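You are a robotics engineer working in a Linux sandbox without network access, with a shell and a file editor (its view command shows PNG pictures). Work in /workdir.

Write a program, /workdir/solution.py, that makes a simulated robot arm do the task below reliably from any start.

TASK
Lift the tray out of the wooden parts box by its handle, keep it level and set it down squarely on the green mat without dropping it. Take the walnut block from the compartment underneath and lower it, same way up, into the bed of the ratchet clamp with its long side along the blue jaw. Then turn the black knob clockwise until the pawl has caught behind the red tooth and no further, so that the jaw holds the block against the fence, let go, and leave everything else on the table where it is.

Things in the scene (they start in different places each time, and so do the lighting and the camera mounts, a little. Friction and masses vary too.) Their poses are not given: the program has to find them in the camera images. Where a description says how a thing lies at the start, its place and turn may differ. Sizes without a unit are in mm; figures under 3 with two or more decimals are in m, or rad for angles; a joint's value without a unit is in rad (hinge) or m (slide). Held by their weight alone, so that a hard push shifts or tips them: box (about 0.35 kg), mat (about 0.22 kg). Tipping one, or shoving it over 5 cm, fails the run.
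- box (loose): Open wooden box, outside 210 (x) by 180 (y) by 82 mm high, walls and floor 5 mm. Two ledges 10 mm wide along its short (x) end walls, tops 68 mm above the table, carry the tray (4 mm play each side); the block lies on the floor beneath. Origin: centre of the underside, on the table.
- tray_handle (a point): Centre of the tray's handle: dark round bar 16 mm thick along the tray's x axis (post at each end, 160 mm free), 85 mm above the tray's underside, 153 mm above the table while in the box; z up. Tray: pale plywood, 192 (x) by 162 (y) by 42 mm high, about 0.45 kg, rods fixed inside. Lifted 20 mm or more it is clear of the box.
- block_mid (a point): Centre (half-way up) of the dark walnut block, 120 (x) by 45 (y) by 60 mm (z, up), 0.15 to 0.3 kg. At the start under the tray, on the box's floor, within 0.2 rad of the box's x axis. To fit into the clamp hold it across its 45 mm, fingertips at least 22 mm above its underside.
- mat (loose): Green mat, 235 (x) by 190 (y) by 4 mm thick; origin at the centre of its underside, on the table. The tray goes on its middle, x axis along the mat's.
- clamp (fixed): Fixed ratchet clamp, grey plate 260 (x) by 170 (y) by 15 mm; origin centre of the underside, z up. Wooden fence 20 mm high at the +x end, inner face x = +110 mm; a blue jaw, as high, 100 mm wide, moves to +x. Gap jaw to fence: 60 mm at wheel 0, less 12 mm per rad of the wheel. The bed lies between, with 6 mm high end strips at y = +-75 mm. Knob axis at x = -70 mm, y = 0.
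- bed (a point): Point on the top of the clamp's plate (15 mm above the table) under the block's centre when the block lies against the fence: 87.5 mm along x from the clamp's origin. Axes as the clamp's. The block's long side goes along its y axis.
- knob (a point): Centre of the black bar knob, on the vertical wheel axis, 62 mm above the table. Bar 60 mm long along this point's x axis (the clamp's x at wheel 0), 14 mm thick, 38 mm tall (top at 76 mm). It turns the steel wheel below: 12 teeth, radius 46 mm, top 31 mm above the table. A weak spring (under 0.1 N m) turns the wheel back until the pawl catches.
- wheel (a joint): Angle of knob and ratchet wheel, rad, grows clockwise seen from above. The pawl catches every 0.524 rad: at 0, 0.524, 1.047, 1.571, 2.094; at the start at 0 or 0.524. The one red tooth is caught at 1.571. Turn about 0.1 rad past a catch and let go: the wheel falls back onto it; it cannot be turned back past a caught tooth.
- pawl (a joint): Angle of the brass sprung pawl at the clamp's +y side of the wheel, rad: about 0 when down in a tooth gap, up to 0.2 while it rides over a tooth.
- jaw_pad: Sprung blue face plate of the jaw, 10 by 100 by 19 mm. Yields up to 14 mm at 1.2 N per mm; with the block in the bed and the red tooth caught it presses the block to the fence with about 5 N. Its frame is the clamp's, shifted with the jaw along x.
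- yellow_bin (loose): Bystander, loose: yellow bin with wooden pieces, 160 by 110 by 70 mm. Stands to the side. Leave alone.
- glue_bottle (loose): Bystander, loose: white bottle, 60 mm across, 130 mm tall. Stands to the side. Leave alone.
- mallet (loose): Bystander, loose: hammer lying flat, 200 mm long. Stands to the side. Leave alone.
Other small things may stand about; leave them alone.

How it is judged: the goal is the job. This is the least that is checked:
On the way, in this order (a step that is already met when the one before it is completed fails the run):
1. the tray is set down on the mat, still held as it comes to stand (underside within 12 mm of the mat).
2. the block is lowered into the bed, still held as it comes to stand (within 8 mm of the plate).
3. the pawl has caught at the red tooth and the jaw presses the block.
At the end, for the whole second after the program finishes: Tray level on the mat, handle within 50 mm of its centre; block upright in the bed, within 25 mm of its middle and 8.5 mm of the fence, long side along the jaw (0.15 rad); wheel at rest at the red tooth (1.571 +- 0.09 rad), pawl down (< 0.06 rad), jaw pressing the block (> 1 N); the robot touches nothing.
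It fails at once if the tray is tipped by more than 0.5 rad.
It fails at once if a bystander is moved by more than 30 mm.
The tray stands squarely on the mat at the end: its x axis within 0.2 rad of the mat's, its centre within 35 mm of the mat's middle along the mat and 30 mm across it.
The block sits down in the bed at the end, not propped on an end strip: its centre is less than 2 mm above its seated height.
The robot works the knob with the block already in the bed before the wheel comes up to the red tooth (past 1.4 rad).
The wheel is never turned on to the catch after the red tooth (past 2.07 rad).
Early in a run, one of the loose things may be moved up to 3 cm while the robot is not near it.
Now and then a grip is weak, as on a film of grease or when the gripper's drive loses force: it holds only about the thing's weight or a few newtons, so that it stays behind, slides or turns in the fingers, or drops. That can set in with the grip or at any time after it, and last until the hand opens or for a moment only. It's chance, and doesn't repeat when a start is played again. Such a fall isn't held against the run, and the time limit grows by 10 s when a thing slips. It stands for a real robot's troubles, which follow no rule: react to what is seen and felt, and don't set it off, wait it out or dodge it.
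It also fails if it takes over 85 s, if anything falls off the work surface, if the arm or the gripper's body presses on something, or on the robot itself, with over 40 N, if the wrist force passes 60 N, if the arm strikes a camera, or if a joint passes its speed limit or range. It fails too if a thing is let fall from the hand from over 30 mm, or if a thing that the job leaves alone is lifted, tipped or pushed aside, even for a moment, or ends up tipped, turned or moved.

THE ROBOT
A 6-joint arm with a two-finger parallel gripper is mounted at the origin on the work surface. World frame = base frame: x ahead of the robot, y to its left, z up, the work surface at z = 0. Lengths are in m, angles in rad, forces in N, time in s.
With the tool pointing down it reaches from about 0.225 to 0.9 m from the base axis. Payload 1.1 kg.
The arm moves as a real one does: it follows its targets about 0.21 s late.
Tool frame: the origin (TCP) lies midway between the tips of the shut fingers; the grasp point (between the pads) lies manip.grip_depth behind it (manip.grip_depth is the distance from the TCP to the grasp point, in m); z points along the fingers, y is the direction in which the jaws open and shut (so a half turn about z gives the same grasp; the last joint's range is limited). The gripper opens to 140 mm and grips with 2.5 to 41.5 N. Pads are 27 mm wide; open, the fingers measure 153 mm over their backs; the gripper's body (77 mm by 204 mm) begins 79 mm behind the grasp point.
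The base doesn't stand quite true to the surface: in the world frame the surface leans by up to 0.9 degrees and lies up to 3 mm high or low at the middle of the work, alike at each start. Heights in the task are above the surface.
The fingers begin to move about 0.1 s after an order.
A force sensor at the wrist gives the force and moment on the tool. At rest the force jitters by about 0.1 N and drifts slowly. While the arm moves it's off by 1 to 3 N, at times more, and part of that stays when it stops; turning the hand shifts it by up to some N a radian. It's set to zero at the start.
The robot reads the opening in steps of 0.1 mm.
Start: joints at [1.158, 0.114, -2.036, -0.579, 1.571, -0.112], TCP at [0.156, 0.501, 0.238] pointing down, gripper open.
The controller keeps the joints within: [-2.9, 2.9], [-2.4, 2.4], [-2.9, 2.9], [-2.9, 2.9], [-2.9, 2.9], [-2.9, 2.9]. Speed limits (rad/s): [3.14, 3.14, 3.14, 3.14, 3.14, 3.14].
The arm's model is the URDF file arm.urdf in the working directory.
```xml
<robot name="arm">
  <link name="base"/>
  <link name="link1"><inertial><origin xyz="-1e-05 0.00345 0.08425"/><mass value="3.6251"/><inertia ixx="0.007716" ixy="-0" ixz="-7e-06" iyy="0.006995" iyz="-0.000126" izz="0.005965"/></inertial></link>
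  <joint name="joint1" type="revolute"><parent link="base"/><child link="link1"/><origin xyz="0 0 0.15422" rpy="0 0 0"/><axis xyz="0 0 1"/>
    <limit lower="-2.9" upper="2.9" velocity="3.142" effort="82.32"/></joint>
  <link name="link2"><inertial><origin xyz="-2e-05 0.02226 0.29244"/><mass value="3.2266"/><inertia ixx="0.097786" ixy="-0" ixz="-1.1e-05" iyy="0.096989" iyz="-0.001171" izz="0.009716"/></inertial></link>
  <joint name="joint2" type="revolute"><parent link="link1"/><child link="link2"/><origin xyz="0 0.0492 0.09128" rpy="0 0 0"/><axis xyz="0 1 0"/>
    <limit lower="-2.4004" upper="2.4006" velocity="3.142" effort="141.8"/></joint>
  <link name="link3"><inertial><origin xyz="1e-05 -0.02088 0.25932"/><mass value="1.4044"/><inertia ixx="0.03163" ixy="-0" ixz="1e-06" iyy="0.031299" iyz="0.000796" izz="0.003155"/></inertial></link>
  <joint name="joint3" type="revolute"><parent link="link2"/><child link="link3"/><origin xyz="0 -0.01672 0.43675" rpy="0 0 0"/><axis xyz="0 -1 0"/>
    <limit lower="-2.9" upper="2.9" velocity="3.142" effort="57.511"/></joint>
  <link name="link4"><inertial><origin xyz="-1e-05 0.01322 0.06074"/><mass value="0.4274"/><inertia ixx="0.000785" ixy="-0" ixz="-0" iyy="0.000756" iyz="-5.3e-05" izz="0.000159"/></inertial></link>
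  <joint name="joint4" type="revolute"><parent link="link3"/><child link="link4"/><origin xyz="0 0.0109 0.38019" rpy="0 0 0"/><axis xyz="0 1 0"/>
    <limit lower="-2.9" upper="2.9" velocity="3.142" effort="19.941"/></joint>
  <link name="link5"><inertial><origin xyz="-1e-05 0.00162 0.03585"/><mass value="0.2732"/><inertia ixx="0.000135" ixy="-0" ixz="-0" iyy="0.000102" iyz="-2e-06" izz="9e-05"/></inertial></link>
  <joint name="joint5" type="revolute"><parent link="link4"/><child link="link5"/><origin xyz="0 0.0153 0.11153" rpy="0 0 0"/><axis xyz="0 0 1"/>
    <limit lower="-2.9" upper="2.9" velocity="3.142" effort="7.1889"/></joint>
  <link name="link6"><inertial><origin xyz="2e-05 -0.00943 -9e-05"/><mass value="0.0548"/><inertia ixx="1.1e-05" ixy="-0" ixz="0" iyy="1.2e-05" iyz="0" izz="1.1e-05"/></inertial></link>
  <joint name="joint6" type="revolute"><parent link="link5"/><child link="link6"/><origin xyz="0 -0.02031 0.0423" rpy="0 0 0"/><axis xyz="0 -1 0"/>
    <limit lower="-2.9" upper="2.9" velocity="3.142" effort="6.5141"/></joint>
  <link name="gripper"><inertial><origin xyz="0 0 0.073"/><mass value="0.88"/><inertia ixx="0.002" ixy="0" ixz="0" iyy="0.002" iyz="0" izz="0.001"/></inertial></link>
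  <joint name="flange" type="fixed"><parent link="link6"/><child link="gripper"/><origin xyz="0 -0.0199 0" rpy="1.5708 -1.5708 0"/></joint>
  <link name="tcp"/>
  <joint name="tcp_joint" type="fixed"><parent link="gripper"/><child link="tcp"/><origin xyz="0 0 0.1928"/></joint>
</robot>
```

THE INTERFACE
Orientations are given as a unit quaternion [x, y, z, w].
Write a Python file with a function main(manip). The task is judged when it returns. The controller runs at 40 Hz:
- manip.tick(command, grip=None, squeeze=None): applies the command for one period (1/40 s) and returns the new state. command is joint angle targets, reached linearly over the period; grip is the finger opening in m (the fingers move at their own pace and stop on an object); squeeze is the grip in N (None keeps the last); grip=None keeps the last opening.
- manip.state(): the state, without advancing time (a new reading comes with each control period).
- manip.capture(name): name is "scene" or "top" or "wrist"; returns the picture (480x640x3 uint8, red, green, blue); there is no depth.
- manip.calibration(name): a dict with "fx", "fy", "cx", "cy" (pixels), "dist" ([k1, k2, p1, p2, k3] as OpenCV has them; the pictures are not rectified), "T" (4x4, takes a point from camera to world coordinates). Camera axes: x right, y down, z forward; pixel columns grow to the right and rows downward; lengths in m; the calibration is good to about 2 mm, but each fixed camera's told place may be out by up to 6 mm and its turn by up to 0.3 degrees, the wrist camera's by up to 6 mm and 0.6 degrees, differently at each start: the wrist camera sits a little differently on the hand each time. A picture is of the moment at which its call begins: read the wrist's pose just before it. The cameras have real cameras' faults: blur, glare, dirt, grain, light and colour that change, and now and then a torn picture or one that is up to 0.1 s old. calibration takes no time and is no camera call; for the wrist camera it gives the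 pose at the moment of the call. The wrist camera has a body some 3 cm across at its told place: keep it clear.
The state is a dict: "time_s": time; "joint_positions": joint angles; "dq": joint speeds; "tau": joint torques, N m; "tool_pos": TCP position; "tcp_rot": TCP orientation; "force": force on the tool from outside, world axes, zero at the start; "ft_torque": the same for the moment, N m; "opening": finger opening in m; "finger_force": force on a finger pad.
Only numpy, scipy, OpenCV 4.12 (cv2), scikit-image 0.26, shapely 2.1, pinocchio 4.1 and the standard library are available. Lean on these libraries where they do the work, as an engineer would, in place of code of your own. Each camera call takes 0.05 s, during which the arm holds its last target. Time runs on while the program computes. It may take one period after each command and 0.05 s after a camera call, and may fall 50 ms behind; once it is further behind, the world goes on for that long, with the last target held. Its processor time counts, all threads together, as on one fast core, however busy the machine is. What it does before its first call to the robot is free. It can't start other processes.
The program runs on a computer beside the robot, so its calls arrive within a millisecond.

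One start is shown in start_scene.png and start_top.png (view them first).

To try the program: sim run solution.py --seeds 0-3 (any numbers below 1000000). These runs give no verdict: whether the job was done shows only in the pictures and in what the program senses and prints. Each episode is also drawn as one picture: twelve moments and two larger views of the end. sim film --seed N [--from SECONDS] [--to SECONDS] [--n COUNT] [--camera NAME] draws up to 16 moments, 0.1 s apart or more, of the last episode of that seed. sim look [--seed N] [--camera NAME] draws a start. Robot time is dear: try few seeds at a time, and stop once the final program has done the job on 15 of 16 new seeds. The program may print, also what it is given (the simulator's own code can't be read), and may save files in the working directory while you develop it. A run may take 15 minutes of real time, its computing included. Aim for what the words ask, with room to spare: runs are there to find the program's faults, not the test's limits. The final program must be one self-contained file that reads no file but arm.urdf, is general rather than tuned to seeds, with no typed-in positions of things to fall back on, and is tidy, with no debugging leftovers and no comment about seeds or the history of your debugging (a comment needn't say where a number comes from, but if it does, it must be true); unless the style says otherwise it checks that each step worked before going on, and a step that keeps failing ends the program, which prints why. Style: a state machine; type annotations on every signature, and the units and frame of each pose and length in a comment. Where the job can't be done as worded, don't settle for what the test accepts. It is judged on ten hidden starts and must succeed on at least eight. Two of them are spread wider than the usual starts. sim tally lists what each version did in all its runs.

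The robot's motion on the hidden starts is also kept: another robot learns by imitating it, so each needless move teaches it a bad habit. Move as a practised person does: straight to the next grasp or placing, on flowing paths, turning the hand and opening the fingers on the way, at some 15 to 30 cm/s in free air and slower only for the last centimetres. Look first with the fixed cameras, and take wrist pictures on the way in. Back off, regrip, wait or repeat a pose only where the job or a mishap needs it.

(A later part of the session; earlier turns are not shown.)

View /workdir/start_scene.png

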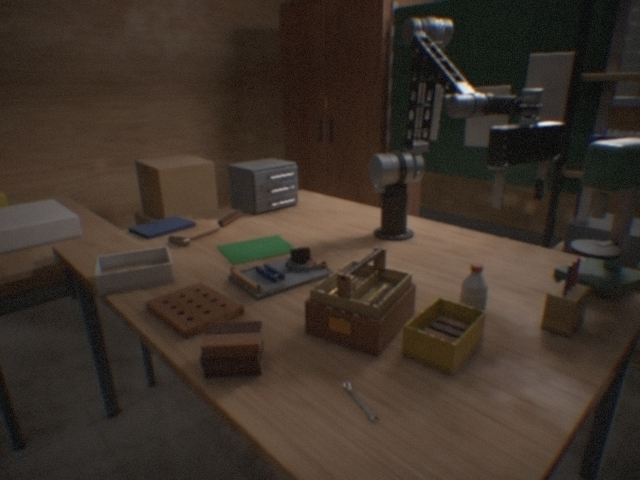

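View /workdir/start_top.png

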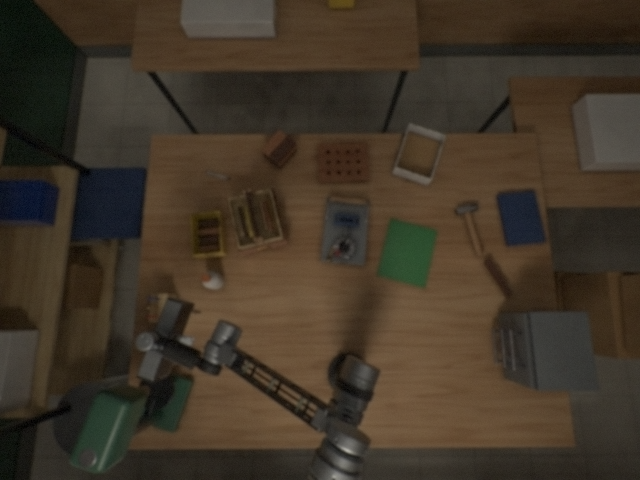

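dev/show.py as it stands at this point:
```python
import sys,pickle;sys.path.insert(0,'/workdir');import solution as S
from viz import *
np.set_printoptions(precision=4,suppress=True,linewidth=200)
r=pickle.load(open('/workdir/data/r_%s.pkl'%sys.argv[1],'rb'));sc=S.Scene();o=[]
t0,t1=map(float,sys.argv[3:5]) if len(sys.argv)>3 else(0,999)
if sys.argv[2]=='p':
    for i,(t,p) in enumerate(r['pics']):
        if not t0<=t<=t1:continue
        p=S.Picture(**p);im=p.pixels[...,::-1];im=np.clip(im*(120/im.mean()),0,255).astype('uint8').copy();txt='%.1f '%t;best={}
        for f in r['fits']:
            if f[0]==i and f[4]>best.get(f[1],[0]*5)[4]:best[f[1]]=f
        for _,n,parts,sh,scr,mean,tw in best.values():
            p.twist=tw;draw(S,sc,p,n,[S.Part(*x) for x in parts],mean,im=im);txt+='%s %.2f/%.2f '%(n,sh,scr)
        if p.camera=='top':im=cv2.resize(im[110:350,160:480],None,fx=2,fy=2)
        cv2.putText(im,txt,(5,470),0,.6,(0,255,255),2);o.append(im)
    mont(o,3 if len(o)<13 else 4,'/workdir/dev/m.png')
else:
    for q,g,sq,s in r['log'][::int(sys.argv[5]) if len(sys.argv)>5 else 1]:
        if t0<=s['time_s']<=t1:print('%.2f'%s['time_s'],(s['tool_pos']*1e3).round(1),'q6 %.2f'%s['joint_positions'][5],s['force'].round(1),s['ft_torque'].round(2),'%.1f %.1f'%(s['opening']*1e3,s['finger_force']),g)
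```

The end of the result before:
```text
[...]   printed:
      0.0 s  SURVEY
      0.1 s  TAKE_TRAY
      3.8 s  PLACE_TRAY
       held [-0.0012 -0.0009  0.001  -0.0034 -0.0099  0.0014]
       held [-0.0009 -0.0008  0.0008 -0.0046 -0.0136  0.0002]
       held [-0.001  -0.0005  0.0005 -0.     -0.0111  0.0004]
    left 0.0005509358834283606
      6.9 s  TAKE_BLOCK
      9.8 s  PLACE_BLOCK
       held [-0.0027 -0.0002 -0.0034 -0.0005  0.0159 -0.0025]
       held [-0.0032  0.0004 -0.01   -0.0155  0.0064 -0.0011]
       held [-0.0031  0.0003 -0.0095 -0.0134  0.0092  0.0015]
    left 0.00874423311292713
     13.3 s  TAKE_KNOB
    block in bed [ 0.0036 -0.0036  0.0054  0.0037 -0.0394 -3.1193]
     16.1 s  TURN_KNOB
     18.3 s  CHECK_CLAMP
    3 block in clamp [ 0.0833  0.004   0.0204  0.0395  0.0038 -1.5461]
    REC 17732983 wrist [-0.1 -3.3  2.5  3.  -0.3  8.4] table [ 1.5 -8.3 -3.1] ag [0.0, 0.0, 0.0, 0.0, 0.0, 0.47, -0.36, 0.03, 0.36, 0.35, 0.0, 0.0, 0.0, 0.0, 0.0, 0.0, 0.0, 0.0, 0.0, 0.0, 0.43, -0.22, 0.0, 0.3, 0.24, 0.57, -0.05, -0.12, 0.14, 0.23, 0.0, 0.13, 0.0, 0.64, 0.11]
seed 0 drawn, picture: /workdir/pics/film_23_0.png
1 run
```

```bash
cd /workdir/dev; python show.py 17732983 p; python show.py 17732983 l 2.5 19 4
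```

View /workdir/dev/m.png

View /workdir/pics/film_23_0.png

```text
2.58 [516.7  16.5 237.4] q6 -0.38 [ 3.8 -3.6  0.7] [-0.17 -0.19 -0.04] 60.0 0.0 0.06
2.68 [529.3   1.  232.9] q6 -0.37 [ 4.2 -4.  -0.4] [-0.19 -0.18 -0.04] 60.0 0.0 0.06
2.78 [536.6  -6.2 222.6] q6 -0.37 [ 5.6 -3.5 -1.1] [-0.16 -0.15 -0.04] 60.0 0.0 0.06
2.93 [540.4  -9.5 199.3] q6 -0.36 [ 4.2 -2.8  0.2] [-0.12 -0.14 -0.05] 60.0 0.0 0.06
3.03 [541.3  -9.7 181.6] q6 -0.36 [ 4.8 -4.1  1.9] [-0.11 -0.16 -0.04] 60.0 0.0 0.06
3.13 [540.4  -9.6 161.7] q6 -0.36 [ 3.7 -3.4 -0.5] [-0.13 -0.16 -0.04] 60.0 0.0 0.06
3.23 [539.5  -9.3 145.9] q6 -0.37 [ 4.5 -3.9 -1.3] [-0.12 -0.15 -0.04] 60.0 0.0 0.06
3.33 [539.2  -9.  136.9] q6 -0.37 [ 4.1 -3.6 -1. ] [-0.11 -0.14 -0.04] 60.0 0.0 0.0
3.43 [539.6  -8.8 133.6] q6 -0.37 [ 3.7 -3.3 -0.1] [-0.12 -0.13 -0.03] 58.5 0.0 0.0
3.53 [540.   -8.5 132.7] q6 -0.37 [ 3.9 -2.8 -0.3] [-0.11 -0.14 -0.04] 41.6 0.0 0.0
3.63 [540.1  -8.3 132.2] q6 -0.37 [ 3.5 -3.4 -0.7] [-0.13 -0.14 -0.04] 20.3 0.0 0.0
3.73 [540.1  -8.  132.1] q6 -0.37 [ 1.3 -2.9  3.6] [-0.01  0.34 -0.02] 14.4 40.0 0.0
3.88 [540.2  -8.  132.1] q6 -0.37 [ 0.3 -2.9  5.5] [ 0.02  0.54 -0.03] 14.4 40.0 0.0
3.98 [539.6  -7.9 132.1] q6 -0.37 [ 5.  -3.4 -2.3] [-0.1  -0.43 -0.03] 14.4 40.0 0.0
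4.08 [535.8  -7.5 135.2] q6 -0.37 [ 4.4 -3.8 -8.4] [-0.02 -0.33 -0.02] 14.4 40.0 0.0
4.18 [536.4  -7.6 149.4] q6 -0.37 [ 4.1 -5.3 -6.2] [-0.19 -0.13 -0.03] 14.4 40.0 0.0
4.28 [538.1  -5.2 165.4] q6 -0.36 [ 4.1 -4.5 -4.8] [-0.29 -0.19 -0.04] 14.4 40.0 0.0
4.38 [539.4   4.3 175.3] q6 -0.33 [ 2.4 -4.1 -5. ] [-0.33 -0.17 -0.04] 14.4 40.0 0.0
4.48 [540.3  22.6 178.8] q6 -0.28 [ 4.  -3.6 -6.6] [-0.24 -0.19 -0.03] 14.4 40.0 0.0
4.58 [541.5  46.7 180.3] q6 -0.22 [ 4.5 -4.4 -5.9] [-0.19 -0.17 -0.03] 14.4 40.0 0.0
4.73 [543.8  86.3 181. ] q6 -0.12 [ 5.2 -3.3 -4.6] [ 0.08 -0.19 -0.04] 14.4 40.0 0.0
4.83 [545.1 111.9 180.9] q6 -0.05 [ 4.2 -4.6 -6.6] [-0.19 -0.14 -0.04] 14.4 40.0 0.0
4.93 [547.  140.8 181. ] q6 0.03 [ 5.4 -2.7 -5.1] [-0.14 -0.18 -0.04] 14.4 40.0 0.0
5.03 [548.6 169.4 181. ] q6 0.10 [ 5.  -4.7 -6.6] [-0.13 -0.2  -0.05] 14.4 40.0 0.0
5.13 [550.1 197.5 180.9] q6 0.17 [ 2.1 -4.9 -7.9] [-0.15 -0.19 -0.04] 14.4 40.0 0.0
5.28 [552.4 238.9 180.8] q6 0.26 [ 5.3 -3.9 -6.3] [ 0.06 -0.2  -0.05] 14.4 40.0 0.0
5.38 [553.5 264.2 180.5] q6 0.32 [ 4.1 -3.9 -5.7] [-0.14 -0.19 -0.06] 14.4 40.0 0.0
5.48 [553.5 288.7 177.6] q6 0.37 [ 4.2 -4.4 -4.6] [ 0.05 -0.27 -0.06] 14.4 40.0 0.0
5.58 [551.6 304.6 168.5] q6 0.41 [ 3.3 -3.4 -4.1] [ 0.03 -0.13 -0.06] 14.4 40.0 0.0
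5.73 [551.3 313.7 145.8] q6 0.43 [ 5.6 -4.8 -4.5] [-0.08 -0.24 -0.04] 14.4 40.0 0.0
5.83 [551.1 315.2 128.3] q6 0.43 [ 5.  -5.3 -5.5] [-0.12 -0.2  -0.04] 14.4 40.0 0.0
5.93 [550.9 315.5 108.5] q6 0.43 [ 5.9 -4.  -5. ] [-0.14 -0.19 -0.06] 14.4 40.0 0.0
6.03 [549.9 315.1  92. ] q6 0.43 [ 4.5 -4.7 -6.5] [-0.17 -0.17 -0.05] 14.4 40.0 0.0
6.13 [550.  315.2  83.1] q6 0.43 [ 3.6 -5.1 -6.6] [-0.19 -0.16 -0.05] 14.4 40.0 0.0
6.23 [551.2 315.8  79.6] q6 0.43 [ 3.9 -5.1 -5.6] [-0.16 -0.18 -0.06] 14.4 40.0 0.0
6.33 [551.9 316.2  76.5] q6 0.43 [ 4.  -4.9 -5. ] [-0.14 -0.19 -0.05] 14.4 40.0 0.0
6.43 [551.8 316.2  72.3] q6 0.43 [ 3.8 -4.7 -5.9] [-0.16 -0.17 -0.05] 14.4 40.0 0.0
6.53 [551.5 316.   68.1] q6 0.43 [ 3.7 -5.3 -5.7] [-0.17 -0.17 -0.05] 14.4 40.0 0.0
6.63 [551.5 315.9  65.3] q6 0.43 [ 3.9 -5.7 -3.2] [-0.21 -0.11 -0.02] 14.4 40.0 0.0
6.73 [552.7 316.6  65.1] q6 0.43 [ 0.6 -6.5  6.6] [-0.44  0.58 -0.06] 14.4 40.0 0.075
6.83 [552.8 316.6  64.9] q6 0.43 [ 3.7 -4.8 -0.5] [-0.2  -0.12 -0.04] 19.2 0.0 0.075
6.98 [552.  316.3  64.7] q6 0.43 [ 4.1 -4.5  0.1] [-0.17 -0.14 -0.05] 48.7 0.0 0.075
7.08 [551.6 316.1  65.3] q6 0.43 [ 4.5 -4.5 -0.3] [-0.16 -0.16 -0.06] 69.0 0.0 0.075
7.18 [550.6 315.6  69.5] q6 0.43 [ 3.8 -4.  -0.6] [-0.17 -0.16 -0.05] 74.3 0.0 0.075
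7.28 [550.6 315.6  82.7] q6 0.43 [ 4.4 -4.9 -1.4] [-0.17 -0.14 -0.05] 74.9 0.0 0.075
7.38 [551.4 316.  103. ] q6 0.43 [ 4.2 -4.3  0.2] [-0.16 -0.16 -0.06] 75.0 0.0 0.075
7.53 [552.  313.6 130.4] q6 0.42 [ 4.2 -3.6  0.3] [-0.14 -0.12 -0.05] 75.0 0.0 0.075
7.63 [552.3 304.2 139. ] q6 0.40 [ 3.8 -3.1  0.2] [-0.06 -0.15 -0.05] 75.0 0.0 0.075
7.73 [550.7 282.7 140.8] q6 0.35 [ 3.5 -2.6  0.2] [-0.14 -0.14 -0.05] 75.0 0.0 0.075
7.83 [549.8 256.9 141.6] q6 0.30 [ 4.6 -3.1  0.2] [-0.13 -0.16 -0.05] 75.0 0.0 0.075
7.98 [548.6 216.4 142.2] q6 0.20 [ 2.6 -5.6 -0.1] [-0.22 -0.15 -0.05] 75.0 0.0 0.075
8.08 [547.8 190.3 142.3] q6 0.14 [ 4.2 -2.8  0.5] [-0.11 -0.15 -0.05] 75.0 0.0 0.075
8.18 [547.4 161.2 142.3] q6 0.07 [ 3.7 -2.8  0.1] [-0.14 -0.13 -0.04] 75.0 0.0 0.075
8.28 [547.9 132.7 142.3] q6 -0.00 [ 4.9 -3.6 -0.8] [-0.14 -0.13 -0.04] 75.0 0.0 0.075
8.38 [549.4 104.7 142.3] q6 -0.08 [ 3.2 -4.3  1.2] [-0.12 -0.13 -0.04] 75.0 0.0 0.075
8.53 [552.3  63.7 142.3] q6 -0.18 [ 4.2 -3.2 -0.9] [-0.19 -0.16 -0.03] 75.0 0.0 0.075
8.63 [554.3  39.  142.3] q6 -0.25 [ 4.3 -5.8 -1.4] [-0.14 -0.13 -0.04] 75.0 0.0 0.075
8.73 [557.6  17.2 141.7] q6 -0.30 [ 5.2 -3.8  1. ] [-0.19 -0.15 -0.04] 75.0 0.0 0.075
8.83 [561.8   4.3 137.8] q6 -0.34 [ 3.8 -3.8 -0.2] [-0.18 -0.14 -0.03] 75.0 0.0 0.075
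8.98 [565.4  -2.5 120.1] q6 -0.36 [ 3.7 -3.9  0.9] [-0.14 -0.15 -0.04] 75.0 0.0 0.075
9.08 [565.5  -4.1 103.8] q6 -0.37 [ 2.8 -4.1  1.4] [-0.12 -0.15 -0.03] 75.0 0.0 0.075
9.18 [563.7  -5.6  83.4] q6 -0.37 [ 3.9 -4.   0.1] [-0.13 -0.13 -0.04] 75.0 0.0 0.075
9.28 [562.1  -6.5  63.6] q6 -0.37 [ 4.3 -3.8 -0.5] [-0.12 -0.14 -0.04] 75.0 0.0 0.075
9.38 [561.   -6.8  47.8] q6 -0.37 [ 3.8 -3.6 -0.3] [-0.13 -0.13 -0.03] 75.0 0.0 0.075
9.48 [560.5  -6.9  38.6] q6 -0.37 [ 3.9 -3.4 -0.3] [-0.12 -0.15 -0.04] 75.0 0.0 0.0
9.58 [560.8  -7.2  35.3] q6 -0.37 [ 3.8 -3.3 -0.1] [-0.12 -0.13 -0.02] 73.4 0.0 0.0
9.68 [561.2  -7.4  34.6] q6 -0.37 [ 4.  -3.7  0.1] [-0.13 -0.13 -0.04] 56.6 0.0 0.0
9.78 [561.3  -7.4  34.3] q6 -0.37 [ 2.3 -3.2  3.4] [ 0.09  0.25 -0.02] 44.9 30.0 0.0
9.88 [561.5  -7.4  34.3] q6 -0.37 [ 1.8 -3.4  5.3] [ 0.05  0.4  -0.02] 44.9 30.0 0.0
9.98 [561.5  -7.5  34.3] q6 -0.37 [ 3.6 -2.7  3.1] [-0.05 -0.1  -0.05] 44.9 30.0 0.0
10.08 [560.5  -7.5  34.4] q6 -0.37 [ 4.8 -2.8 -3.2] [-0.13 -0.22 -0.03] 44.9 30.0 0.0
10.18 [557.8  -7.4  40.2] q6 -0.37 [ 3.7 -2.5 -4.4] [-0.12 -0.17 -0.05] 44.9 30.0 0.0
10.28 [557.2  -7.3  56.8] q6 -0.37 [ 3.  -3.9 -4.3] [-0.12 -0.16 -0.04] 44.9 30.0 0.0
10.38 [558.3  -7.4  81. ] q6 -0.37 [ 3.8 -3.5 -4.2] [-0.14 -0.17 -0.03] 44.9 30.0 0.0
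10.48 [559.3  -7.5 107.5] q6 -0.37 [ 4.8 -3.8 -2.4] [-0.11 -0.15 -0.04] 44.9 30.0 0.0
10.58 [560.   -8.1 131.5] q6 -0.36 [ 3.8 -3.4 -1.2] [-0.09 -0.16 -0.03] 44.9 30.0 0.0
10.68 [560.5 -11.5 147.5] q6 -0.34 [ 5.  -3.1 -0.2] [-0.04 -0.17 -0.04] 44.9 30.0 0.0
10.78 [560.5 -20.7 154.5] q6 -0.29 [ 2.6 -4.3 -2.3] [-0.05 -0.17 -0.04] 44.9 30.0 0.0
10.88 [560.8 -35.4 156.7] q6 -0.21 [ 4.4 -4.5 -2.5] [-0.11 -0.17 -0.04] 44.9 30.0 0.0
10.98 [561.7 -53.2 158.1] q6 -0.12 [ 4.7 -5.5 -2.9] [-0.16 -0.18 -0.06] 44.9 30.0 0.0
11.08 [562.8 -72.2 158.6] q6 -0.02 [ 4.4 -6.7 -4.4] [-0.22 -0.17 -0.06] 44.9 30.0 0.0
11.23 [564.3 -99.5 158.6] q6 0.13 [ 3.3 -4.5 -2.6] [-0.18 -0.16 -0.07] 44.9 30.0 0.0
11.33 [ 565.5 -119.1  158.6] q6 0.24 [ 2.4 -7.7 -3.1] [-0.26 -0.13 -0.08] 44.9 30.0 0.0
11.43 [ 566.8 -139.7  158.7] q6 0.35 [ 3.7 -9.5 -5.3] [-0.29 -0.13 -0.08] 44.9 30.0 0.0
11.53 [ 568.  -159.9  158.6] q6 0.47 [ 2.6 -9.9 -3.9] [-0.33 -0.12 -0.1 ] 44.9 30.0 0.0
11.63 [ 569.2 -179.7  158.6] q6 0.58 [  2.3 -10.5  -0.8] [-0.35 -0.1  -0.09] 44.9 30.0 0.0
11.78 [ 571.  -207.5  158.5] q6 0.73 [  2.1 -11.   -2.5] [-0.31 -0.07 -0.1 ] 44.9 30.0 0.0
11.88 [ 572.1 -225.8  158.4] q6 0.83 [  0.2 -12.3  -3.9] [-0.44 -0.06 -0.11] 44.9 30.0 0.0
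11.98 [ 572.9 -240.5  156.5] q6 0.91 [  1.3 -11.7  -1.8] [-0.51 -0.05 -0.1 ] 44.9 30.0 0.0
12.08 [ 573.1 -248.4  149.2] q6 0.96 [  0.2 -10.6  -2.9] [-0.41  0.04 -0.11] 44.9 30.0 0.0
12.23 [ 574.2 -252.7  129.2] q6 0.99 [ -0.2 -10.4  -1.6] [-0.4   0.01 -0.11] 44.9 30.0 0.0
12.33 [ 573.9 -253.5  110.6] q6 0.99 [  0.4 -10.1  -1.9] [-0.43 -0.03 -0.1 ] 44.9 30.0 0.0
12.43 [ 572.3 -253.4   91.8] q6 1.00 [-0.7 -9.9 -3.2] [-0.38 -0.02 -0.09] 44.9 30.0 0.0
12.53 [ 571.5 -253.3   79.4] q6 1.00 [-0.5 -8.8 -3.3] [-0.38  0.02 -0.1 ] 44.9 30.0 0.0
12.63 [ 572.2 -253.7   74. ] q6 1.00 [ -0.7 -10.2  -2.7] [-0.39 -0.   -0.1 ] 44.9 30.0 0.0
12.73 [ 573.1 -254.3   70.9] q6 1.00 [ -0.5 -10.8  -2.5] [-0.4 -0.  -0.1] 44.9 30.0 0.0
12.83 [ 573.3 -254.5   66.8] q6 1.00 [ -0.5 -10.7  -2.2] [-0.39 -0.01 -0.09] 44.9 30.0 0.0
12.93 [ 573.1 -254.4   61.8] q6 1.00 [ -0.1 -10.8  -2.9] [-0.41  0.   -0.1 ] 44.9 30.0 0.0
13.03 [ 573.  -254.4   56.7] q6 1.00 [  0.  -10.8  -2.6] [-0.39  0.   -0.1 ] 44.9 30.0 0.0
13.13 [ 573.7 -255.    52.9] q6 1.00 [ -1.8 -11.6   6.4] [-0.07  0.29  0.01] 44.9 30.0 0.0
13.23 [ 574.4 -255.8   51. ] q6 1.00 [ -0.3 -12.5   5.5] [-0.26 -0.09 -0.12] 44.9 30.0 0.062
13.33 [ 573.2 -255.1   50.4] q6 1.00 [ -0.6 -10.7  -0.1] [-0.39  0.04 -0.1 ] 57.2 0.0 0.062
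13.43 [ 573.1 -255.    51.7] q6 1.00 [ -0.8 -10.1   0.3] [-0.36  0.03 -0.1 ] 61.3 0.0 0.062
13.53 [ 572.7 -254.8   53. ] q6 1.00 [-0.4 -9.7 -0.8] [-0.37  0.02 -0.09] 61.9 0.0 0.062
13.63 [ 571.6 -254.2   57.4] q6 1.00 [ -0.8 -10.6  -1.7] [-0.4   0.03 -0.11] 61.9 0.0 0.062
13.73 [ 571.4 -254.1   70.4] q6 1.00 [ -0.9 -10.2  -0.4] [-0.38  0.01 -0.09] 62.1 0.0 0.062
13.83 [ 572.2 -254.6   89.1] q6 1.00 [ -1.3 -11.7   0.3] [-0.4  -0.   -0.09] 62.1 0.0 0.062
13.98 [ 570.6 -254.8  110.4] q6 0.95 [ -0.1 -10.5   2.3] [-0.37 -0.04 -0.1 ] 62.1 0.0 0.062
14.08 [ 563.7 -255.2  115.3] q6 0.87 [ 0.8 -9.7  2.5] [-0.37 -0.06 -0.11] 62.1 0.0 0.062
14.18 [ 551.1 -255.4  116.2] q6 0.74 [ 0.6 -9.4  0.4] [-0.38 -0.04 -0.1 ] 62.1 0.0 0.062
14.33 [ 531.9 -256.6  116.8] q6 0.53 [ 1.6 -9.5  0.9] [-0.37 -0.04 -0.08] 62.1 0.0 0.062
14.43 [ 520.5 -257.4  117. ] q6 0.39 [ 2.8 -8.6 -1.7] [-0.34 -0.14 -0.1 ] 62.1 0.0 0.062
14.53 [ 506.3 -258.3  116.9] q6 0.23 [ 3.7 -7.9  0.5] [-0.31 -0.11 -0.08] 62.1 0.0 0.062
14.63 [ 492.2 -259.2  117. ] q6 0.07 [ 3.7 -8.6 -0.7] [-0.3  -0.13 -0.08] 62.1 0.0 0.062
14.73 [ 478.5 -260.1  117. ] q6 -0.09 [ 3.5 -7.9  0.4] [-0.27 -0.15 -0.07] 62.1 0.0 0.062
14.88 [ 458.6 -261.3  117. ] q6 -0.32 [ 3.  -7.7 -1.4] [-0.24 -0.13 -0.06] 62.1 0.0 0.062
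14.98 [ 447.3 -262.   117.1] q6 -0.46 [ 3.4 -5.3 -0.9] [-0.2  -0.16 -0.05] 62.1 0.0 0.062
15.08 [ 435.4 -262.5  117. ] q6 -0.58 [ 3.1 -3.7  0.1] [-0.17 -0.12 -0.05] 62.1 0.0 0.062
15.18 [ 427.9 -262.9  115.9] q6 -0.66 [ 4.1 -3.7  0.4] [-0.15 -0.12 -0.04] 62.1 0.0 0.062
15.33 [ 424.2 -263.5  106.2] q6 -0.71 [ 3.5 -4.  -1. ] [-0.15 -0.15 -0.05] 62.1 0.0 0.062
15.43 [ 423.8 -263.7   93.2] q6 -0.72 [ 4.7 -4.7  0.3] [-0.17 -0.16 -0.04] 62.1 0.0 0.062
15.53 [ 422.8 -263.2   76.2] q6 -0.73 [ 3.7 -4.8 -0.7] [-0.15 -0.15 -0.04] 62.1 0.0 0.062
15.63 [ 421.8 -262.5   63.5] q6 -0.73 [ 4.7 -4.5 -0.8] [-0.14 -0.16 -0.04] 62.1 0.0 0.062
15.73 [ 421.6 -262.5   57.7] q6 -0.73 [ 5.1 -4.1 -0.1] [-0.16 -0.15 -0.04] 62.1 0.0 0.0
15.83 [ 421.8 -262.8   55.8] q6 -0.73 [ 4.1 -4.1 -0.1] [-0.17 -0.14 -0.05] 53.1 0.0 0.0
15.93 [ 421.8 -263.    55. ] q6 -0.73 [ 4.2 -3.9 -0.1] [-0.15 -0.14 -0.04] 33.1 0.0 0.0
16.03 [ 421.7 -262.5   54.5] q6 -0.73 [0.3 1.1 9.9] [ 0.45  0.6  -0.03] 14.0 25.0 0.0
16.13 [ 421.7 -262.5   54.5] q6 -0.73 [1.1 0.1 8.3] [ 0.66  0.55 -0.02] 14.0 25.0 0.0
16.23 [ 421.7 -262.5   54.5] q6 -0.73 [1.1 0.4 8.2] [ 0.69  0.56 -0.02] 14.0 25.0 0.0
16.33 [ 421.7 -262.5   54.5] q6 -0.72 [0.9 0.1 8.4] [0.7  0.58 0.01] 14.0 25.0 0.0
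16.43 [ 421.7 -262.6   54.5] q6 -0.69 [ 0.6 -1.7  7.7] [0.57 0.53 0.02] 14.0 25.0 0.0
16.53 [ 421.7 -262.6   54.5] q6 -0.63 [ 1.4 -1.5  6.8] [0.39 0.41 0.03] 14.0 25.0 0.0
16.63 [ 421.7 -262.7   54.5] q6 -0.53 [ 2.7 -3.5  4.5] [0.18 0.26 0.03] 14.0 25.0 0.0
16.73 [ 421.6 -262.8   54.5] q6 -0.42 [ 2.3 -4.2  5.5] [0.07 0.27 0.04] 14.0 25.0 0.0
16.83 [ 421.6 -262.9   54.5] q6 -0.31 [ 2.5 -5.8  5. ] [0.02 0.22 0.06] 14.0 25.0 0.0
16.93 [ 421.6 -263.    54.5] q6 -0.19 [ 3.1 -8.3  4. ] [-0.05  0.17 -0.1 ] 14.0 25.0 0.0
17.03 [ 421.5 -263.1   54.5] q6 -0.07 [ 1.  -8.5  6.2] [-0.05  0.23  0.02] 14.0 25.0 0.0
17.13 [ 421.4 -263.3   54.5] q6 0.05 [ 0.4 -8.6  6.5] [-0.06  0.32  0.01] 14.0 25.0 0.0
17.23 [ 421.3 -263.3   54.5] q6 0.17 [ -0.3 -10.1   5.7] [-0.03  0.46  0.03] 14.0 25.0 0.0
17.33 [ 421.2 -263.4   54.5] q6 0.29 [-1.9 -9.7  5.7] [-0.    0.58 -0.02] 14.0 25.0 0.0
17.43 [ 421.1 -263.5   54.5] q6 0.41 [-4.4 -9.8  6.2] [0.1  0.84 0.01] 14.0 25.1 0.0
17.53 [ 421.  -263.6   54.5] q6 0.53 [-5.1 -8.7  6.9] [0.15 1.04 0.02] 14.0 25.1 0.0
17.63 [ 420.9 -263.7   54.5] q6 0.65 [-6.9 -8.2  9.6] [0.18 1.23 0.05] 14.0 25.1 0.0
17.73 [ 420.8 -263.7   54.5] q6 0.76 [-9.7 -8.7 12.3] [0.28 1.49 0.07] 14.0 25.1 0.0
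17.83 [ 420.7 -263.7   54.4] q6 0.86 [-10.1  -7.8  14.5] [ 0.43  1.72 -0.01] 14.0 25.1 0.0
17.93 [ 420.6 -263.7   54.4] q6 0.92 [-11.5  -7.7  16.4] [0.43 1.83 0.07] 14.0 25.0 0.0
18.03 [ 420.6 -263.7   54.4] q6 0.95 [-11.8  -8.2  16.1] [0.44 1.87 0.07] 14.0 25.0 0.0
18.13 [ 420.6 -263.7   54.4] q6 0.96 [-11.9  -8.1  15.5] [0.4  1.83 0.07] 14.0 25.0 0.06
18.23 [ 420.5 -263.8   54.2] q6 0.97 [ -2.9 -13.5  -0. ] [-0.76  0.42 -0.03] 15.6 2.1 0.06
18.33 [ 420.7 -263.2   53.8] q6 0.97 [ -0.5 -11.1   0.1] [-0.39  0.03 -0.1 ] 32.4 0.0 0.06
18.43 [ 420.6 -263.2   53.6] q6 0.97 [ -1.  -10.9   0.1] [-0.39  0.04 -0.1 ] 53.0 0.0 0.06
18.53 [ 420.2 -262.7   53.8] q6 0.97 [ -1.  -10.8   0. ] [-0.39  0.04 -0.09] 59.2 0.0 0.06
18.63 [ 419.7 -262.2   59.9] q6 0.97 [-1.2 -9.8 -1.7] [-0.37  0.04 -0.1 ] 59.9 0.0 0.06
18.73 [ 420.1 -262.4   75.1] q6 0.97 [ -0.9 -10.4  -0. ] [-0.36  0.05 -0.11] 60.0 0.0 0.06
18.83 [ 421.1 -263.1   94.8] q6 0.97 [-1.1 -8.5  0.3] [-0.39  0.02 -0.1 ] 60.0 0.0 0.06
18.93 [ 421.9 -263.6  111.2] q6 0.97 [-0.5 -9.8 -0.3] [-0.37  0.03 -0.1 ] 60.0 0.0 0.06
```

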